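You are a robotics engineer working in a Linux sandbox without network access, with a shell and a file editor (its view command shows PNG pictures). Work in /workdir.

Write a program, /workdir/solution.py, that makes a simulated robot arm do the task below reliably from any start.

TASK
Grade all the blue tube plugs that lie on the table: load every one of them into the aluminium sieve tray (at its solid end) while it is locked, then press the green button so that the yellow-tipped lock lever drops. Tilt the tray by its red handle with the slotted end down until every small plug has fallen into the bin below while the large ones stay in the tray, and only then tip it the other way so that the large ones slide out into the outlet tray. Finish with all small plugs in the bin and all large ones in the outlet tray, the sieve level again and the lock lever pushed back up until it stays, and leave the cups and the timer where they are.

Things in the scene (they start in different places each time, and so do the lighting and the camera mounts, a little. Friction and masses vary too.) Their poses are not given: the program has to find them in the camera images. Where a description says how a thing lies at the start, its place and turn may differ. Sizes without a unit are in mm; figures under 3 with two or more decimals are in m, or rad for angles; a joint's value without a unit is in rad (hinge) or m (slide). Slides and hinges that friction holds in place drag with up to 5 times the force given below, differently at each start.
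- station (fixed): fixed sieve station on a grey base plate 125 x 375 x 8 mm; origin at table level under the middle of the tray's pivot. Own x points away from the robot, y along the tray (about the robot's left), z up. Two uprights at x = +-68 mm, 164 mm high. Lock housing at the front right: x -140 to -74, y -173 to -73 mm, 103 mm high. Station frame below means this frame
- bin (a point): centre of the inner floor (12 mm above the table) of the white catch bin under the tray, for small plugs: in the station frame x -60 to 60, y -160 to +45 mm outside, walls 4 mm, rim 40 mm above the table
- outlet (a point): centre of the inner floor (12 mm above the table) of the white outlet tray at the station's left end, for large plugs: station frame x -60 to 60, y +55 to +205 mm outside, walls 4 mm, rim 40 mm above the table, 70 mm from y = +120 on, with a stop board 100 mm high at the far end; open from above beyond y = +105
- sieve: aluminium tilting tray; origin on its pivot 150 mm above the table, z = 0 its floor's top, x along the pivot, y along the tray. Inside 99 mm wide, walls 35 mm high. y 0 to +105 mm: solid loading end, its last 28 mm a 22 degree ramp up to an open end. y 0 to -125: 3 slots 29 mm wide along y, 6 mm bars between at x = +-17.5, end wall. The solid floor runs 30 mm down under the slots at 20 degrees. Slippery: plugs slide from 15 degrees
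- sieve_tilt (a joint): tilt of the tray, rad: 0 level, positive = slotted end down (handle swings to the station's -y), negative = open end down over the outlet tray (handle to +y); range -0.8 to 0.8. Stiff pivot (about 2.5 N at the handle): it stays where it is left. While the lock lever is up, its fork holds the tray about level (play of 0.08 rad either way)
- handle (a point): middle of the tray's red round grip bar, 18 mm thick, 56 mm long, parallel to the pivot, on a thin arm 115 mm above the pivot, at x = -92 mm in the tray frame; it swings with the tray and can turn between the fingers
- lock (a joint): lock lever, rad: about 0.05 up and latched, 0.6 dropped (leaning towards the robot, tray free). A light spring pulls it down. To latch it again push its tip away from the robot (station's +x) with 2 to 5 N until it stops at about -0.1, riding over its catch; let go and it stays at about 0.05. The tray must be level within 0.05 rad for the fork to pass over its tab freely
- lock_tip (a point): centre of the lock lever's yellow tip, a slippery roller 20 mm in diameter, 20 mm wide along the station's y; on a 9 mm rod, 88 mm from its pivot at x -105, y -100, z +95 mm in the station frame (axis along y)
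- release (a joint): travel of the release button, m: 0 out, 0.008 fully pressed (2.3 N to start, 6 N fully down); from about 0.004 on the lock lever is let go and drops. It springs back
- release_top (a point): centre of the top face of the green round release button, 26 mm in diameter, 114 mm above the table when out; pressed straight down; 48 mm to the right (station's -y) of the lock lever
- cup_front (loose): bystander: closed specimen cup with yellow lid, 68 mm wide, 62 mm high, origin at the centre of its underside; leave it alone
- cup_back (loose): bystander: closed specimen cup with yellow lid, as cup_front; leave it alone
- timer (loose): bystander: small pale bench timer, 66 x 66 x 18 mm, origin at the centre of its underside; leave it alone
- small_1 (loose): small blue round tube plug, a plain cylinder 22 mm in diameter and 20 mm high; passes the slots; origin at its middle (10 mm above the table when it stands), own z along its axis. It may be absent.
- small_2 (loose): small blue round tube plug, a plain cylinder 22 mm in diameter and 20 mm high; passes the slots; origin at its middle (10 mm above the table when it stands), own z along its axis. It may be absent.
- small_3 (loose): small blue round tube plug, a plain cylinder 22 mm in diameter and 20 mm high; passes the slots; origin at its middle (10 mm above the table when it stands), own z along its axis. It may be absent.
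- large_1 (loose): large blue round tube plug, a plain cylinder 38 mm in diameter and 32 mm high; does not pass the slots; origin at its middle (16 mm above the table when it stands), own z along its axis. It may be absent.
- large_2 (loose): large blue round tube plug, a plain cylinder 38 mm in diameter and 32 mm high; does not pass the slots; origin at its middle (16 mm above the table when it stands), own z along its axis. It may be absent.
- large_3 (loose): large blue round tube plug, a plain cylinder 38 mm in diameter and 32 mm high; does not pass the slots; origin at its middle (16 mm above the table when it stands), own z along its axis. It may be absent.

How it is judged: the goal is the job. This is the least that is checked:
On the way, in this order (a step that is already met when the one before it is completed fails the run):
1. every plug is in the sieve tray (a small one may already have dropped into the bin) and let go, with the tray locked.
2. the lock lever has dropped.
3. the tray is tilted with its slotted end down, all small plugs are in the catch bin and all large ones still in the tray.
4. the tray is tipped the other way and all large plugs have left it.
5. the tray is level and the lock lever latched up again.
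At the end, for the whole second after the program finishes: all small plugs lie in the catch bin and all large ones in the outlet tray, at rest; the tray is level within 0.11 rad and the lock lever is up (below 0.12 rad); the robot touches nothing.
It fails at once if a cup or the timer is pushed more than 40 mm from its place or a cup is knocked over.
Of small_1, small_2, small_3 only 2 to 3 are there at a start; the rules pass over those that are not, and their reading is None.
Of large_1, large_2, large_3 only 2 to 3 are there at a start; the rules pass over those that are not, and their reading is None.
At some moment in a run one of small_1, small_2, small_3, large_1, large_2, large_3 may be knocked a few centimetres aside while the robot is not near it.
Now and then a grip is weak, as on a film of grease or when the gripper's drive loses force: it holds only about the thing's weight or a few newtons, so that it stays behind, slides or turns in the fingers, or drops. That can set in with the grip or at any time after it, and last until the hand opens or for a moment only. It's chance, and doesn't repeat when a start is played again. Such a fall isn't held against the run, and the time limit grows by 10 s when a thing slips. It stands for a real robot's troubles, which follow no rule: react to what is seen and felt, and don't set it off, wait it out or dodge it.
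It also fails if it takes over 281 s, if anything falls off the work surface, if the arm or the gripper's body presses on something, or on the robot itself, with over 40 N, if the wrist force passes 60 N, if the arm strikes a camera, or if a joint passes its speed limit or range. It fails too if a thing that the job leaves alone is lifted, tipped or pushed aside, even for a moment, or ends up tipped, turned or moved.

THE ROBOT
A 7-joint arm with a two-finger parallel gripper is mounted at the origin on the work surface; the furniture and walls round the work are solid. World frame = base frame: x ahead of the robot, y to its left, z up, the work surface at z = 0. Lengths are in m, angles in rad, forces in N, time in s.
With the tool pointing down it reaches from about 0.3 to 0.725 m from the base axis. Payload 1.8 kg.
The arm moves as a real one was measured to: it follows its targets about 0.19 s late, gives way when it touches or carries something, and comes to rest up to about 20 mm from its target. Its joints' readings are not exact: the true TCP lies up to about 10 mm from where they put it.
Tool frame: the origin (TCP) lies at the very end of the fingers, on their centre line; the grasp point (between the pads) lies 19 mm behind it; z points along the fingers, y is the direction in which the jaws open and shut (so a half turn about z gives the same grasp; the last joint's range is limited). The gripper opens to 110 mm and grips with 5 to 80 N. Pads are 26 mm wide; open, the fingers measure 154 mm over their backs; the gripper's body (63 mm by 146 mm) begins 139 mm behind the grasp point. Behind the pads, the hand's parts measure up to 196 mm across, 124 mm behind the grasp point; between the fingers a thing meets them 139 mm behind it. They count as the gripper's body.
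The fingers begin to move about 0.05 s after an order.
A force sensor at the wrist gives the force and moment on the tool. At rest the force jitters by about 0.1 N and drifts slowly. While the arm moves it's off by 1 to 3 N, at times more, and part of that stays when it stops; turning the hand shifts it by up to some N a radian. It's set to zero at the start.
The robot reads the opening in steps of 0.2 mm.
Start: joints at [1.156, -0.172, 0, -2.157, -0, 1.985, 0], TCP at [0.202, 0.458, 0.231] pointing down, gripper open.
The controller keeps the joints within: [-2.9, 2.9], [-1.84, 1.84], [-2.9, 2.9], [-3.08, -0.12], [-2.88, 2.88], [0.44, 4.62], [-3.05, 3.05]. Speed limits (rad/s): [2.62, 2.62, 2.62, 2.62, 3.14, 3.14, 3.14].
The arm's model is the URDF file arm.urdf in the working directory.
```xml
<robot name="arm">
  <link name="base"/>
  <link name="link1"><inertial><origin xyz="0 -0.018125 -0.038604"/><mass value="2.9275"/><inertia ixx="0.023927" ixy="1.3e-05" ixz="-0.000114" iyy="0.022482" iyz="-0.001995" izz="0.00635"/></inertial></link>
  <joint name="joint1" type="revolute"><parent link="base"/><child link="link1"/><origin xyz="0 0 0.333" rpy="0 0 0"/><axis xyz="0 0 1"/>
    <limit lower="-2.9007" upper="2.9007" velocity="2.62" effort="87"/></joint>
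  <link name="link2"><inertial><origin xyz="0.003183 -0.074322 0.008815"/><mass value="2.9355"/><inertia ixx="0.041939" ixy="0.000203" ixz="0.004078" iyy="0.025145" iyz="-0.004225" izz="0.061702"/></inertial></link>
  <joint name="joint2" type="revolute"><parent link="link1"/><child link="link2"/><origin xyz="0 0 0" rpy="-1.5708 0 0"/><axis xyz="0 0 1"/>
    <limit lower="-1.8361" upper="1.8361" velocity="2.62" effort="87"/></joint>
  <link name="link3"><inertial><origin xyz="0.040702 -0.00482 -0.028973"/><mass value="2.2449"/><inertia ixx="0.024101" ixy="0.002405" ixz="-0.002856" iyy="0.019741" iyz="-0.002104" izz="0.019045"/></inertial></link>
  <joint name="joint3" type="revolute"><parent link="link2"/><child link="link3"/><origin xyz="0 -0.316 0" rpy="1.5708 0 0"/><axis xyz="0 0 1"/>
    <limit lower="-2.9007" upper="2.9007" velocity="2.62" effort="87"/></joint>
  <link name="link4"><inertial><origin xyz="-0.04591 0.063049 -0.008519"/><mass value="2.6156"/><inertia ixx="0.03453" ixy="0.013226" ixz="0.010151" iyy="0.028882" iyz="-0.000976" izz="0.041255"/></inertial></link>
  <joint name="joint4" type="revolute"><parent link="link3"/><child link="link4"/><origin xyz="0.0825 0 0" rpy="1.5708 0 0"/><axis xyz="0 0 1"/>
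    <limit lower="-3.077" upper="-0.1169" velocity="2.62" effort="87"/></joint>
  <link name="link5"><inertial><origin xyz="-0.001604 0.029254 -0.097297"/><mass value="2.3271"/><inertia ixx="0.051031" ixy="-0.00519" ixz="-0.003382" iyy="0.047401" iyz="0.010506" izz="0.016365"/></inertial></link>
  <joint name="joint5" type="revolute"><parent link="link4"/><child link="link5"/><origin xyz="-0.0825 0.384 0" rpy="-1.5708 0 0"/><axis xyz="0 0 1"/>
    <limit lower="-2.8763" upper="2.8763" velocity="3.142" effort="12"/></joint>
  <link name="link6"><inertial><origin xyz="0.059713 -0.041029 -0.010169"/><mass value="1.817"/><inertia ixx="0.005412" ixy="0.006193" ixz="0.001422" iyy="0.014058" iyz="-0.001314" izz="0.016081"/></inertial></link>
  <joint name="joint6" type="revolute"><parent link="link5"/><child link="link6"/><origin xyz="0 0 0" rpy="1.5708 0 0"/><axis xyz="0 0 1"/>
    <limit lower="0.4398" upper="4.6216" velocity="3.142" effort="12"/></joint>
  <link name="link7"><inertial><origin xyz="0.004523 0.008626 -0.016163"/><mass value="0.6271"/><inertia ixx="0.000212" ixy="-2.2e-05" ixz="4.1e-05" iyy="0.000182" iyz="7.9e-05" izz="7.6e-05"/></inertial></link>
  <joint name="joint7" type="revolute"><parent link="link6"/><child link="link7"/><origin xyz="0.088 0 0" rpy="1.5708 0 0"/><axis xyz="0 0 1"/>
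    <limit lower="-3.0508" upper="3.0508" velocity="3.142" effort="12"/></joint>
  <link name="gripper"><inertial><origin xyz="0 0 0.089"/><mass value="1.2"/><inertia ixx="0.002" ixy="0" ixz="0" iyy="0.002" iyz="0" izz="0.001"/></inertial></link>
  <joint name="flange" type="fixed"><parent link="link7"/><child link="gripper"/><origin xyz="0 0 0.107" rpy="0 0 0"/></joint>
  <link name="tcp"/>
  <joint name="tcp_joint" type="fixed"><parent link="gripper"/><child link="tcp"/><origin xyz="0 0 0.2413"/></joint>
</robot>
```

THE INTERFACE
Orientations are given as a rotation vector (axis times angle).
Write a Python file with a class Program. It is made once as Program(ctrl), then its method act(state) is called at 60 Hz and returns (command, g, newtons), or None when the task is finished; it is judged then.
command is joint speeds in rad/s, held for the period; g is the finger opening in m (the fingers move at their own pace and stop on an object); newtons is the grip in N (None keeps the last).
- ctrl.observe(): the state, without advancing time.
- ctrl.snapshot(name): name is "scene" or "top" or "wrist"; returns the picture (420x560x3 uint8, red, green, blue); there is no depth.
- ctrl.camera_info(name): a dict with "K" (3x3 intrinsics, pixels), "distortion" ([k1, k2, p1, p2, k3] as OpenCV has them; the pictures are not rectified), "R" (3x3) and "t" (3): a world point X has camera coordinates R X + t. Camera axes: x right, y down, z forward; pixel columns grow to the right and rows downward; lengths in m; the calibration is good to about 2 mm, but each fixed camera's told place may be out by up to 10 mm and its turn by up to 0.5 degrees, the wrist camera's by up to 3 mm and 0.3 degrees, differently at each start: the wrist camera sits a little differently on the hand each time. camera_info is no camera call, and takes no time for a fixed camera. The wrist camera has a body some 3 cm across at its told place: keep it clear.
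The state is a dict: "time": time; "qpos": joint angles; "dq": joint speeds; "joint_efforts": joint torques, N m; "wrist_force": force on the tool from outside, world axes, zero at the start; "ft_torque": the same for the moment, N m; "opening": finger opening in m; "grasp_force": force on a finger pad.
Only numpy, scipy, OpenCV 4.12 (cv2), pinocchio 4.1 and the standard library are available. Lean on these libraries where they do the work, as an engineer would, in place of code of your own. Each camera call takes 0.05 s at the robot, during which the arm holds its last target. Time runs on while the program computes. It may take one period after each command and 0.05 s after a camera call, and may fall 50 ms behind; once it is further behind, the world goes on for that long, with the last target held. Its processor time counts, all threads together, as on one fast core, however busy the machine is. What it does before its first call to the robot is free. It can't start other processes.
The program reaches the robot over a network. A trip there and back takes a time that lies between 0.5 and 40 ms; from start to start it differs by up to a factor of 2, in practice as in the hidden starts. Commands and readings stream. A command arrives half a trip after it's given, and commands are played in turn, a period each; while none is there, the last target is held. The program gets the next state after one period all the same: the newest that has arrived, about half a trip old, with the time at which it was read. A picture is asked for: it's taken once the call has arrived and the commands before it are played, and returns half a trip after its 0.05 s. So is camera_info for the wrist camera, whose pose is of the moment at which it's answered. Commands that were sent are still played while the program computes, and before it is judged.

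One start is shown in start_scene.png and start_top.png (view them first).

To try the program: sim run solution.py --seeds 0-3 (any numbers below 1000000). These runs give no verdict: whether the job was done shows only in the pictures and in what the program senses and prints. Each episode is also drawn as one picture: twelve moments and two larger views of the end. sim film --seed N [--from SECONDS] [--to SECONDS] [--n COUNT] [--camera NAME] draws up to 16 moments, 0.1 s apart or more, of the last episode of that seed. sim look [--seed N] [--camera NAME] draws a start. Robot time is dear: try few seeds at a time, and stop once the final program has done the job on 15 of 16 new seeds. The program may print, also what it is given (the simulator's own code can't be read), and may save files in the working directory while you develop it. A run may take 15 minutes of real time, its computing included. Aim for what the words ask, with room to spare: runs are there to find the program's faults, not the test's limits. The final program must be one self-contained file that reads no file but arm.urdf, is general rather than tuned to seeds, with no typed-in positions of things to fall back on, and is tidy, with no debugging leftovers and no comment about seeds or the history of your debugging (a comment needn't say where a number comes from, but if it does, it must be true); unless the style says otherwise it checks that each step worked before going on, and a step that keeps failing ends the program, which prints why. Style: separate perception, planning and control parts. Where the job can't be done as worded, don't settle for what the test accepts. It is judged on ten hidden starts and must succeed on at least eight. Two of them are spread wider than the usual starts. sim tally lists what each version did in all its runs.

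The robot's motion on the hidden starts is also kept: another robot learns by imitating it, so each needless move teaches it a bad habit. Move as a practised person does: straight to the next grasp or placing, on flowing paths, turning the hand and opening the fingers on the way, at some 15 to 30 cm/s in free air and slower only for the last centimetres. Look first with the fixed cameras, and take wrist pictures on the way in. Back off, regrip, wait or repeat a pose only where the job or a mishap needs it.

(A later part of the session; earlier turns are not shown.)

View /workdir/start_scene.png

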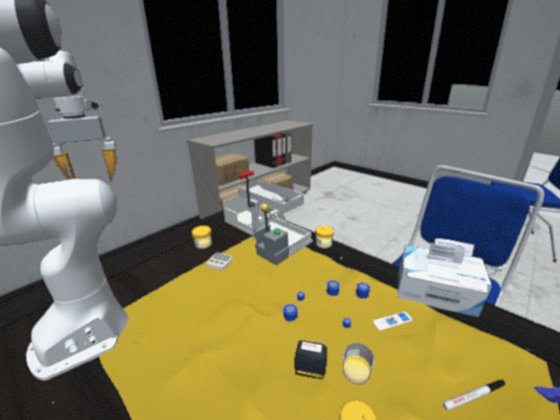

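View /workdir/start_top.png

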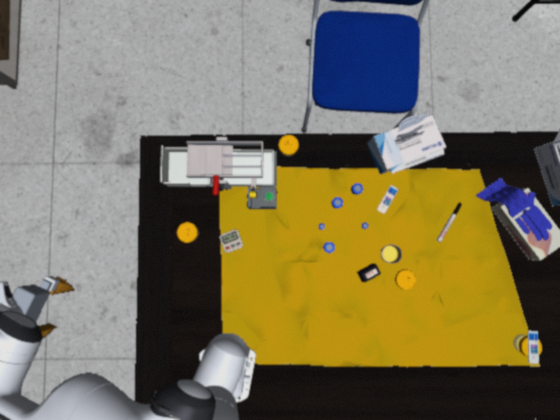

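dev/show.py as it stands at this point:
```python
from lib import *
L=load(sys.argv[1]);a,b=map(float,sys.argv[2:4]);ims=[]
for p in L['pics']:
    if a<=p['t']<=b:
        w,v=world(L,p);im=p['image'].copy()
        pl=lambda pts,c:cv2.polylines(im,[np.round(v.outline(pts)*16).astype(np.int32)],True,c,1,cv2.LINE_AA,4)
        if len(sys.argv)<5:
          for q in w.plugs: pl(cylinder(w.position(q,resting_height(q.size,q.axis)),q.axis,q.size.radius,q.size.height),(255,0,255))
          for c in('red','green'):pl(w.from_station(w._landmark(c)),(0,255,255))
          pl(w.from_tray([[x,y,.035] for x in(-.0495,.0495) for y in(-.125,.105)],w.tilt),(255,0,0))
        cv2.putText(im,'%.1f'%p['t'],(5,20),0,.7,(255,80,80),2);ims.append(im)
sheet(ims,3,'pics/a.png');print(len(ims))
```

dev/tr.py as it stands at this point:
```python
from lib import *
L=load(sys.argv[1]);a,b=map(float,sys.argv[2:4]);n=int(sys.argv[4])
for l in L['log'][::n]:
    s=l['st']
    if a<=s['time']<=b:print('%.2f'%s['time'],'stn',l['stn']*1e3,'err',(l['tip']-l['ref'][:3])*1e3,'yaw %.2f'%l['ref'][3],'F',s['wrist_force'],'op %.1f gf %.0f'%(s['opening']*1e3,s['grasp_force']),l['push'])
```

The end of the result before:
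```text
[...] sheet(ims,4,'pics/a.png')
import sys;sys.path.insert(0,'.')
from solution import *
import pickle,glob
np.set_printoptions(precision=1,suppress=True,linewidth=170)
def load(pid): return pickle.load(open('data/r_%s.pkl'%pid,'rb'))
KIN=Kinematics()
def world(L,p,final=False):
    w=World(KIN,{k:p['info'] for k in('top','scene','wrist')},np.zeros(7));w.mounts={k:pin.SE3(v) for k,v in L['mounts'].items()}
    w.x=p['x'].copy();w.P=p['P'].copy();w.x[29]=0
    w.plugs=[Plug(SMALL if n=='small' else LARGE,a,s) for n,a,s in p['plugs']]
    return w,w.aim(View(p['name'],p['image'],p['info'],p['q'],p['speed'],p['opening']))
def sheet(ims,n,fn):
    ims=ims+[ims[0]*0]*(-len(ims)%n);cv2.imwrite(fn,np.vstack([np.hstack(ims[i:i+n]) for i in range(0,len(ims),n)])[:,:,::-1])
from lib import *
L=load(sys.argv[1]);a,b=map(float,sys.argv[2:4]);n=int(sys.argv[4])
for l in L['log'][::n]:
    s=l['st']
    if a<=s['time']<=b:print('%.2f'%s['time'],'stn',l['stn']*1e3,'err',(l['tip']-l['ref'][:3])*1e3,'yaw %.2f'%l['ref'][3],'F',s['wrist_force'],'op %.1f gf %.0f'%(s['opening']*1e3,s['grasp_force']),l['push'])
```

```bash
cd /workdir && python3 dev/show.py 3073 6 11 && cp pics/a.png pics/b.png; python3 dev/show.py 3073 41 63.5 && cp pics/a.png pics/c.png; python3 dev/show.py 3102 39 52
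```

View /workdir/pics/b.png

View /workdir/pics/c.png

View /workdir/pics/a.png

```text
6
21
10
```

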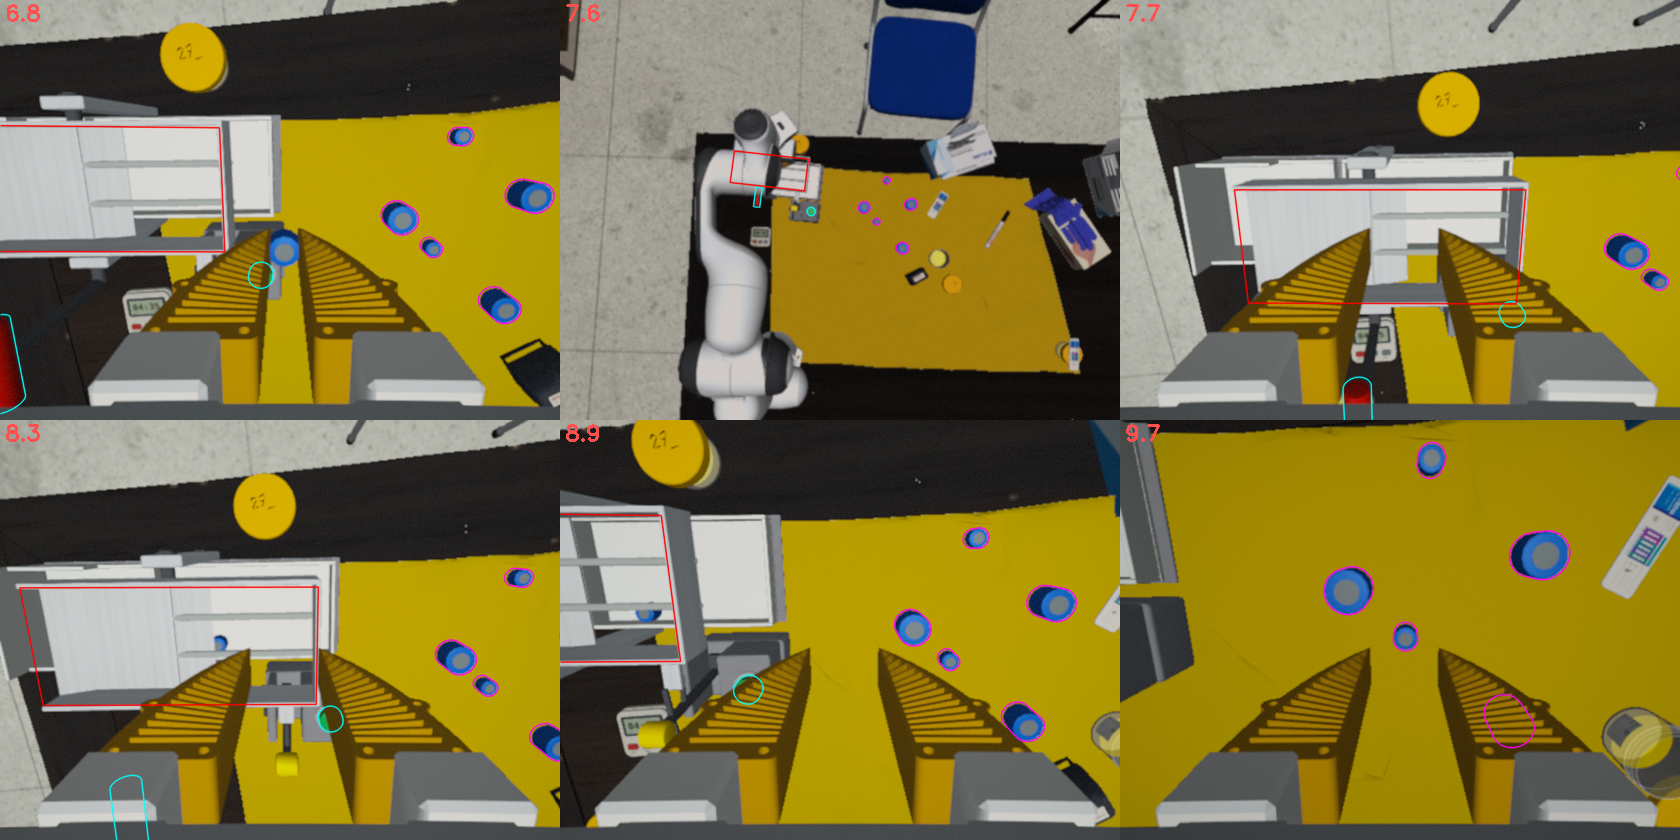

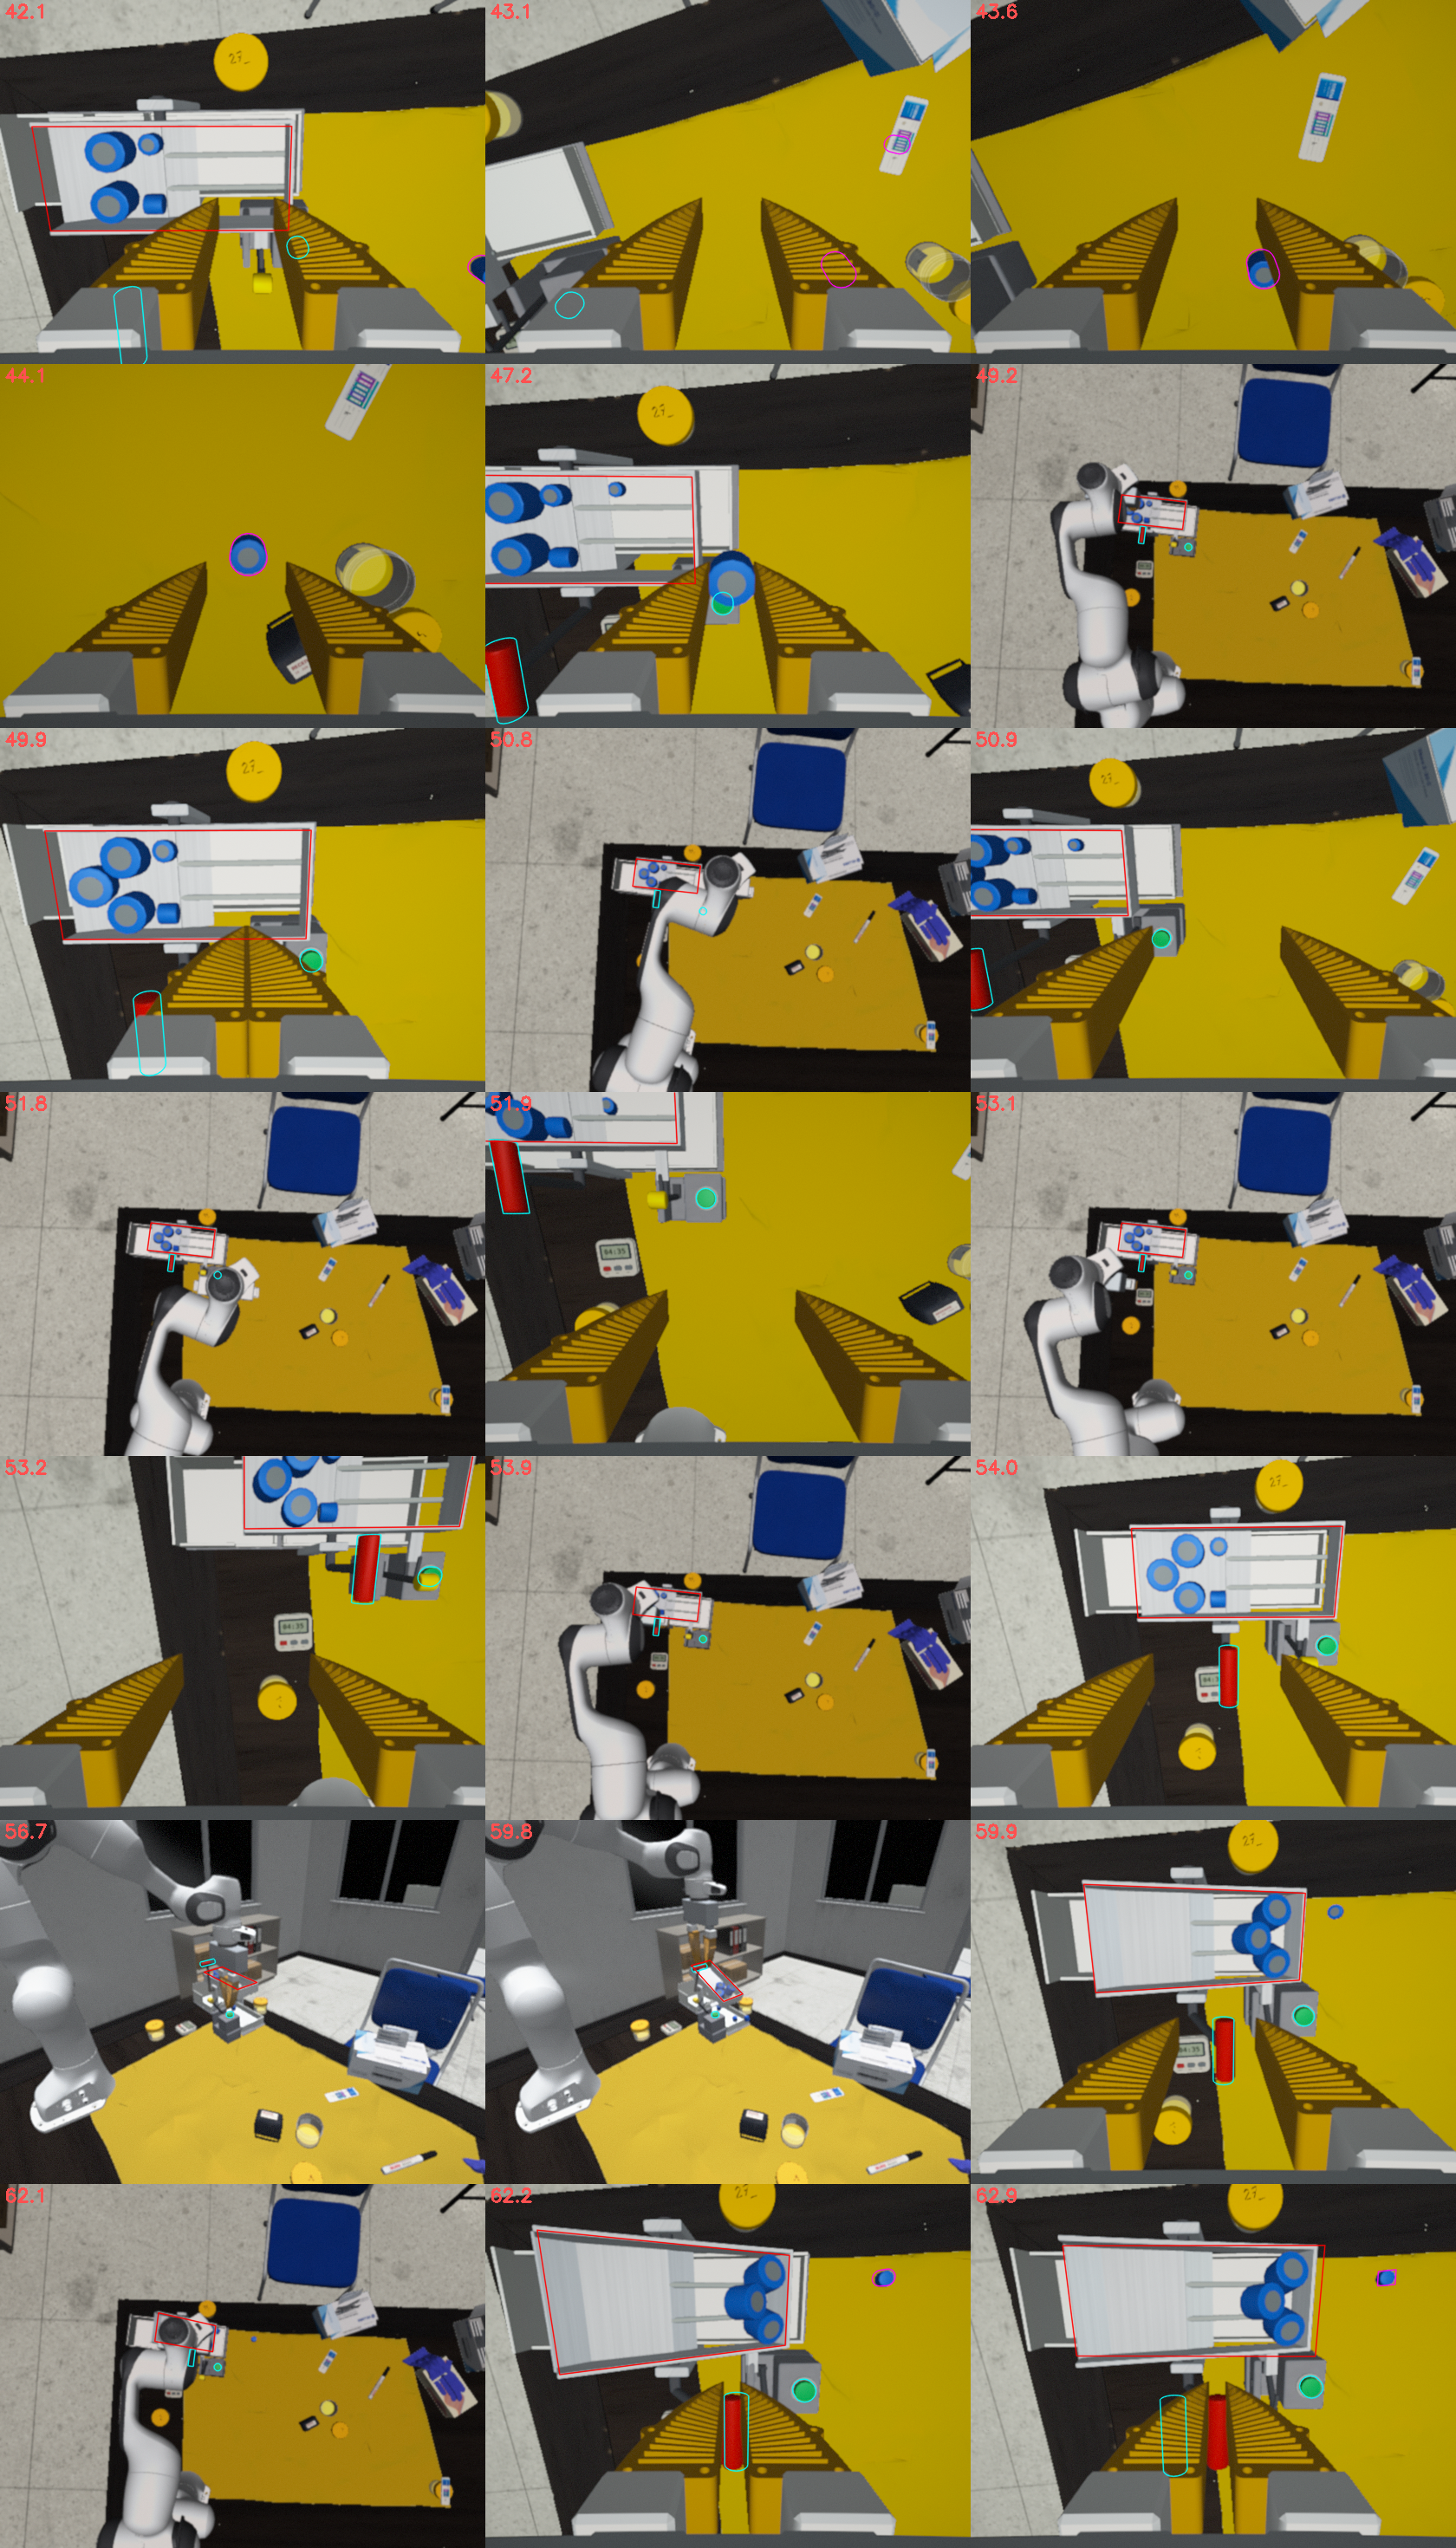

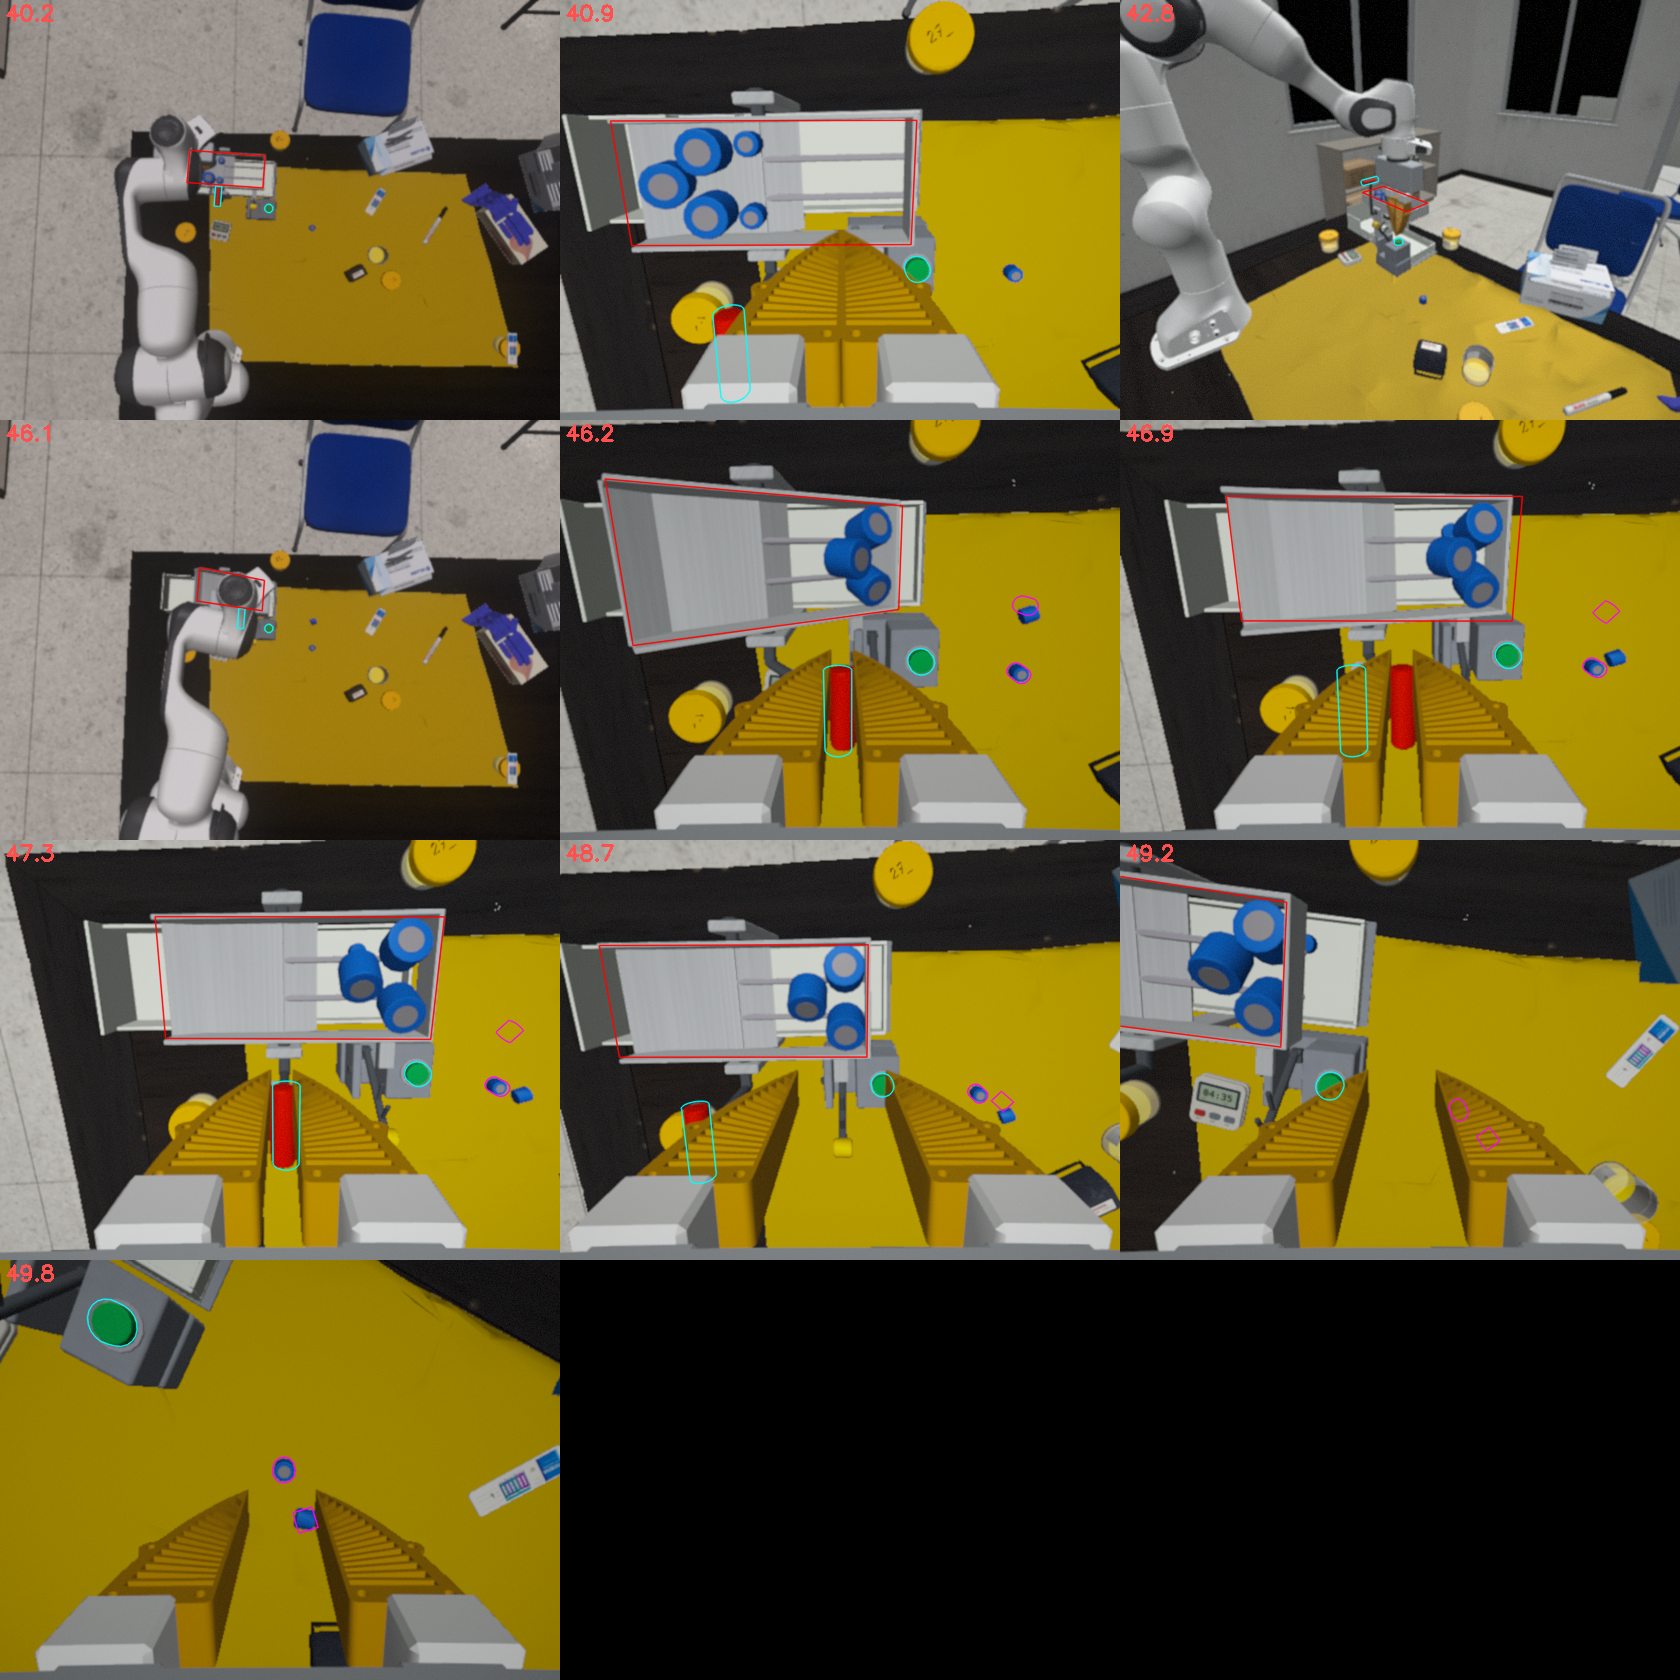

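```bash
cd /workdir && cat dev/drops.py dev/fall.py; python3 dev/tr.py 3102 44.3 46 4; sim film --seed 25 --from 44.7 --to 45.8 --n 12 --camera wrist
```

```text
from lib import *
import subprocess,os
rows=[]
for a in sys.argv[1:]:
    seed,pid=a.split(':');L=load(pid);td=[t for t,s in L['say'] if 'has dropped' in s][0]
    t0=[l['st']['time'] for l in L['log'] if l['st']['time']>td+1.5 and l['st']['grasp_force']>10 and l['stn'][1]<-.115*np.sin(.29)][0];t0=round(t0,1);fr=[]
    for k in (0,.4):
        o=subprocess.run(f'sim film --seed {seed} --from {t0+k:.2f} --to {t0+k+.3:.2f} --n 4 --camera wrist',shell=True,capture_output=True,text=True).stdout.split()[-1]
        im=cv2.imread(o)[:,:,::-1];fr+=[im[r+75:r+235,c+200:c+440].copy() for r in(0,450) for c in(0,600)]
    cv2.putText(fr[0],seed,(2,155),0,.6,(255,0,0),2);rows+=fr
sheet(rows,8,'pics/a.png')
import numpy as np,itertools
rng=np.random.default_rng(0)
Y0=[3,8,12,20,30,45];RATE=[.12,.25,.4,.6,.9];n=60
g=np.array([(y,r) for y in Y0 for r in RATE for _ in range(n)]);N=len(g)
mu=rng.uniform(.2,.27,N);mub=rng.uniform(.5,1,N);tc=rng.uniform(.004,.012,N)
a,h=.011,.010;k2=(3*a*a+4*h*h)/12
p=-(g[:,0]+rng.normal(0,1,N))*1e-3+1j*(.15+h);v=np.zeros(N,complex);ph=np.zeros(N);w=np.zeros(N)  # x = -station y
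dt=2e-4;C=[a+1j*h,a-1j*h,-a+1j*h,-a-1j*h];land=np.full((N,4),np.nan);vmax=np.zeros(N);zmax=np.zeros(N)
cr=lambda r,f:(r.conj()*f).imag;dot=lambda r,f:(r.conj()*f).real
th0=np.where(g[:,0]<6,.02,.14)
for s in range(int(2.4/dt)):
    th=np.minimum(th0+g[:,1]*s*dt,.55);om=np.where(th<.55,-g[:,1],0);R=np.exp(-1j*th);E=np.exp(1j*ph);F=np.full(N,-9.81j);T=np.zeros(N)
    def con(r,nrm,pen,m,tau,moving):
        global F,T
        if not (pen>0).any():return
        vv=v+1j*w*r-(1j*om*(p+r-.15j) if moving else 0);t=1j*nrm
        fn=np.maximum(0,pen/tau**2-2/tau*dot(nrm,vv))/(1+cr(r,nrm)**2/k2)*(pen>0)
        ft=np.clip(-dot(t,vv)*600/(1+cr(r,t)**2/k2),-m*fn,m*fn);f=fn*nrm+ft*t;F=F+f;T=T+cr(r,f)
    ch=np.exp(-1j*np.radians(20))
    for c in C:
        r=c*E;P=p+r;L=(P-.15j)/R;M=L/ch
        con(r,1j*R,np.where((L.real<0)&(L.imag>-.004),-L.imag,0),mu,.004,1)
        con(r,1j*R*ch,np.where((L.real>=0)&(M.real<.032)&(M.imag>-.003),-M.imag,0),mu,.004,1)
        con(r,1j+0*R,np.where(P.real<.16,.012,0)-P.imag,mub,tc,0)
        con(r,-1+0*R,np.where((P.imag<.04)&(p.real<.156),np.minimum(P.real-.156,(.04-P.imag)*2),0),mub,tc,0)
    for V,m,tau in((.15j+0*R,mu,.004),(.15j+.032*ch*R,mu,.004),(.156+.04j+0*R,mub,tc)):
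        r=V-p;l=r/E;dx,dz=a-abs(l.real),h-abs(l.imag)
        con(r,-E*np.where(dx<dz,np.sign(l.real),1j*np.sign(l.imag)),np.minimum(dx,dz),m,tau,tau is not tc)
    v+=F*dt;w+=T/k2*dt;p+=v*dt;ph+=w*dt
    k=np.isnan(land[:,0])&(p.imag<.027);land[k]=np.c_[p.real*1e3,-np.degrees(ph),-w,v.real][k]
    k=(p.real>.138)&(p.real<.16);vmax[k]=np.maximum(vmax,v.real)[k];zmax[k]=np.maximum(zmax,p.imag)[k]
for i in range(0,N,n):
    s=slice(i,i+n);print(g[i],'land y,pitch,spin,v',np.nanmean(land[s],0).round(2),'sd pitch %.0f'%np.nanstd(land[s,1]),'v at wall %.2f/%.2f'%(vmax[s].mean(),vmax[s].max()),'z %.0f'%(zmax[s].max()*1e3),'out',(p.real[s]>.16).sum())
44.36 stn [-70.1  -0.4 245.6] err [-0.1 -0.3 -0.4] yaw -0.05 F [-0.2  0.1 -0.3] op 55.2 gf 0 [ 0. -0. -0.]
44.42 stn [-70.   -0.4 245.6] err [-0.  -0.3 -0.4] yaw -0.05 F [-0.2 -0.  -0.1] op 34.0 gf 0 [ 0. -0. -0.]
44.49 stn [-70.    0.5 245.7] err [ 0.   0.6 -0.3] yaw -0.05 F [-0.6 -2.   0.3] op 14.8 gf 30 [ 0. -0. -0.]
44.56 stn [-70.    0.4 245.6] err [ 0.   0.5 -0.4] yaw -0.05 F [-0.4 -0.5  0.8] op 14.8 gf 30 [ 0. -0. -0.]
44.62 stn [-70.    0.4 245.6] err [-0.   0.6 -0.4] yaw -0.05 F [-0.6 -0.5  0.8] op 14.8 gf 30 [ 0. -0. -0.]
44.69 stn [-70.    0.2 245.6] err [ 0.   0.7 -0.4] yaw -0.05 F [-0.4  2.6  0.6] op 14.8 gf 30 [ 0. -0. -0.]
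44.76 stn [-70.   -0.2 245.6] err [ 0.1  2.1 -0.3] yaw -0.05 F [-0.2  6.7  0.6] op 14.8 gf 30 [ 0. -0. -0.]
44.83 stn [-70.   -0.4 245.7] err [ 0.3  5.5 -0.2] yaw -0.05 F [-0.1  9.4  0.9] op 14.8 gf 30 [ 0. -0. -0.]
44.89 stn [-70.   -1.8 245.6] err [0.5 9.5 0.2] yaw -0.05 F [-0.3 10.9  1.4] op 14.8 gf 30 [ 0. -0. -0.]
44.96 stn [-69.9  -6.  245.6] err [ 0.7 11.8  0.9] yaw -0.05 F [-0.2 11.9  3. ] op 14.8 gf 30 [ 0. -0. -0.]
45.02 stn [-69.7 -12.5 245.1] err [ 0.9 12.   1.8] yaw -0.05 F [-0.5 12.4  2.8] op 14.8 gf 30 [ 0. -0. -0.]
45.09 stn [-69.6 -20.6 244. ] err [ 1.  10.7  2.4] yaw -0.05 F [-1.1 12.1  4.2] op 14.8 gf 30 [ 0. -0. -0.]
45.16 stn [-69.4 -29.6 242.7] err [1.  8.2 3.1] yaw -0.05 F [-0.5 11.7  3. ] op 14.8 gf 30 [ 0. -0. -0.]
45.23 stn [-69.3 -38.7 240.5] err [1.  5.6 3.4] yaw -0.05 F [-1.1 11.2  4. ] op 14.8 gf 30 [ 0. -0. -0.]
45.29 stn [-69.1 -47.1 237.7] err [1.1 3.4 3.4] yaw -0.05 F [-0.7 10.2  5. ] op 14.8 gf 30 [ 0. -0. -0.]
45.36 stn [-68.9 -54.3 234.6] err [1.2 1.9 3.3] yaw -0.05 F [-0.7  9.8  4.9] op 14.8 gf 30 [ 0. -0. -0.]
45.42 stn [-68.9 -59.6 231.9] err [1.2 1.  3.2] yaw -0.05 F [-0.7  8.9  4.1] op 14.8 gf 30 [ 0. -0. -0.]
45.49 stn [-68.8 -63.3 229.3] err [1.3 0.1 2.4] yaw -0.05 F [-0.9  6.7  4.4] op 14.8 gf 30 [ 0. -0. -0.]
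45.56 stn [-68.7 -66.1 227.4] err [ 1.2 -1.5  1.3] yaw -0.05 F [0.1 6.5 3.2] op 14.8 gf 30 [ 0. -0. -0.]
45.62 stn [-68.7 -67.6 225.9] err [ 1.2 -2.8  0. ] yaw -0.05 F [0.1 4.9 3.8] op 14.8 gf 30 [ 0. -0. -0.]
45.69 stn [-68.7 -67.6 225.8] err [ 1.2 -2.7 -0.2] yaw -0.05 F [0.3 2.3 2.7] op 14.8 gf 30 [ 0. -0. -0.]
45.76 stn [-68.6 -67.5 225.8] err [ 1.2 -2.6 -0.2] yaw -0.05 F [-0.2  0.7  2. ] op 14.8 gf 30 [ 0. -0. -0.]
45.83 stn [-68.6 -67.4 225.7] err [ 1.2 -2.6 -0.2] yaw -0.05 F [-0.2  0.4  2.1] op 14.8 gf 30 [ 0. -0. -0.]
45.89 stn [-68.6 -67.4 225.8] err [ 1.2 -2.6 -0.1] yaw -0.05 F [-0.2  0.2  2.3] op 14.8 gf 30 [ 0. -0. -0.]
45.96 stn [-68.6 -67.4 225.8] err [ 1.2 -2.6 -0.1] yaw -0.05 F [-0.4 -0.   2.2] op 14.8 gf 30 [ 0. -0. -0.]
picture: /workdir/pics/part_30_25.png
```

View /workdir/pics/part_30_25.png

```bash
cd /workdir && python3 dev/drops.py 3:2856 1:2862 26:2892 19:2900 12:3073 25:3102; time python3 dev/fall.py
```

View /workdir/pics/a.png

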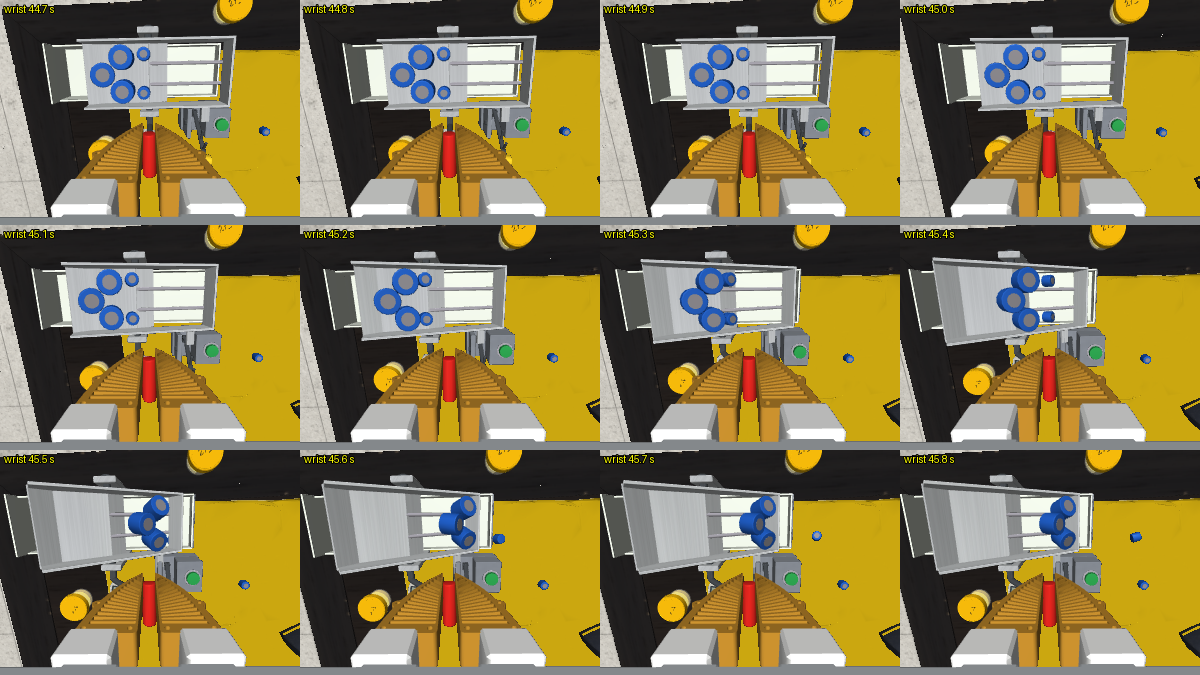

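```text
[3.   0.12] land y,pitch,spin,v [ 80.64 119.71  10.49   0.33] sd pitch 56 v at wall 0.00/0.00 z 0 out 0
[3.   0.25] land y,pitch,spin,v [83.27 95.21  8.24  0.37] sd pitch 30 v at wall 0.00/0.00 z 0 out 0
[3.  0.4] land y,pitch,spin,v [83.09 88.16  7.34  0.39] sd pitch 19 v at wall 0.00/0.00 z 0 out 0
[3.  0.6] land y,pitch,spin,v [81.78 81.78  6.42  0.41] sd pitch 3 v at wall 0.00/0.00 z 0 out 0
[3.  0.9] land y,pitch,spin,v [78.17 79.27  5.78  0.41] sd pitch 2 v at wall 0.00/0.00 z 0 out 0
[8.   0.12] land y,pitch,spin,v [85.43 85.68  7.2   0.4 ] sd pitch 1 v at wall 0.00/0.00 z 0 out 0
[8.   0.25] land y,pitch,spin,v [83.97 82.42  6.57  0.41] sd pitch 1 v at wall 0.00/0.00 z 0 out 0
[8.  0.4] land y,pitch,spin,v [82.22 80.56  6.15  0.42] sd pitch 1 v at wall 0.00/0.00 z 0 out 0
[8.  0.6] land y,pitch,spin,v [79.59 78.73  5.69  0.42] sd pitch 0 v at wall 0.00/0.00 z 0 out 0
[8.  0.9] land y,pitch,spin,v [76.   77.53  5.26  0.41] sd pitch 1 v at wall 0.00/0.00 z 0 out 0
[12.    0.12] land y,pitch,spin,v [86.12 84.55  7.05  0.41] sd pitch 0 v at wall 0.00/0.00 z 0 out 0
[12.    0.25] land y,pitch,spin,v [nan nan nan nan] sd pitch nan v at wall 0.00/0.00 z 0 out 0
[12.   0.4] land y,pitch,spin,v [80.01 80.18  5.91  0.41] sd pitch 1 v at wall 0.00/0.00 z 0 out 0
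[12.   0.6] land y,pitch,spin,v [83.18 79.32  6.07  0.43] sd pitch 0 v at wall 0.00/0.00 z 0 out 0
[12.   0.9] land y,pitch,spin,v [76.05 77.23  5.2   0.41] sd pitch 1 v at wall 0.00/0.00 z 0 out 0
[20.    0.12] land y,pitch,spin,v [nan nan nan nan] sd pitch nan v at wall 0.00/0.00 z 0 out 0
[20.    0.25] land y,pitch,spin,v [nan nan nan nan] sd pitch nan v at wall 0.00/0.00 z 0 out 0
[20.   0.4] land y,pitch,spin,v [nan nan nan nan] sd pitch nan v at wall 0.00/0.00 z 0 out 0
[20.   0.6] land y,pitch,spin,v [nan nan nan nan] sd pitch nan v at wall 0.00/0.00 z 0 out 0
[20.   0.9] land y,pitch,spin,v [nan nan nan nan] sd pitch nan v at wall 0.00/0.00 z 0 out 0
[30.    0.12] land y,pitch,spin,v [nan nan nan nan] sd pitch nan v at wall 0.00/0.00 z 0 out 0
[30.    0.25] land y,pitch,spin,v [nan nan nan nan] sd pitch nan v at wall 0.00/0.00 z 0 out 0
[30.   0.4] land y,pitch,spin,v [nan nan nan nan] sd pitch nan v at wall 0.00/0.00 z 0 out 0
[30.   0.6] land y,pitch,spin,v [nan nan nan nan] sd pitch nan v at wall 0.00/0.00 z 0 out 0
[30.   0.9] land y,pitch,spin,v [nan nan nan nan] sd pitch nan v at wall 0.00/0.00 z 0 out 0
[45.    0.12] land y,pitch,spin,v [ 60.85 146.95  17.03   0.4 ] sd pitch 3 v at wall 0.00/0.00 z 0 out 0
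[45.    0.25] land y,pitch,spin,v [ 59.02 133.85  15.35   0.41] sd pitch 3 v at wall 0.00/0.00 z 0 out 0
[45.   0.4] land y,pitch,spin,v [ 58.05 120.63  13.49   0.43] sd pitch 2 v at wall 0.00/0.00 z 0 out 0
[45.   0.6] land y,pitch,spin,v [47.82 82.44  5.24  0.37] sd pitch 11 v at wall 0.00/0.00 z 0 out 0
[45.   0.9] land y,pitch,spin,v [31.79 86.88  4.25  0.23] sd pitch 3 v at wall 0.00/0.00 z 0 out 0
/workdir/dev/fall.py:33: RuntimeWarning: Mean of empty slice
  s=slice(i,i+n);print(g[i],'land y,pitch,spin,v',np.nanmean(land[s],0).round(2),'sd pitch %.0f'%np.nanstd(land[s,1]),'v at wall %.2f/%.2f'%(vmax[s].mean(),vmax[s].max()),'z %.0f'%(zmax[s].max()*1e3),'out',(p.real[s]>.16).sum())
numpy/lib/_nanfunctions_impl.py:2015: RuntimeWarning: Degrees of freedom <= 0 for slice.
  var = nanvar(a, axis=axis, dtype=dtype, out=out, ddof=ddof,

real	0m20.061s
user	0m20.322s
sys	0m0.028s
```

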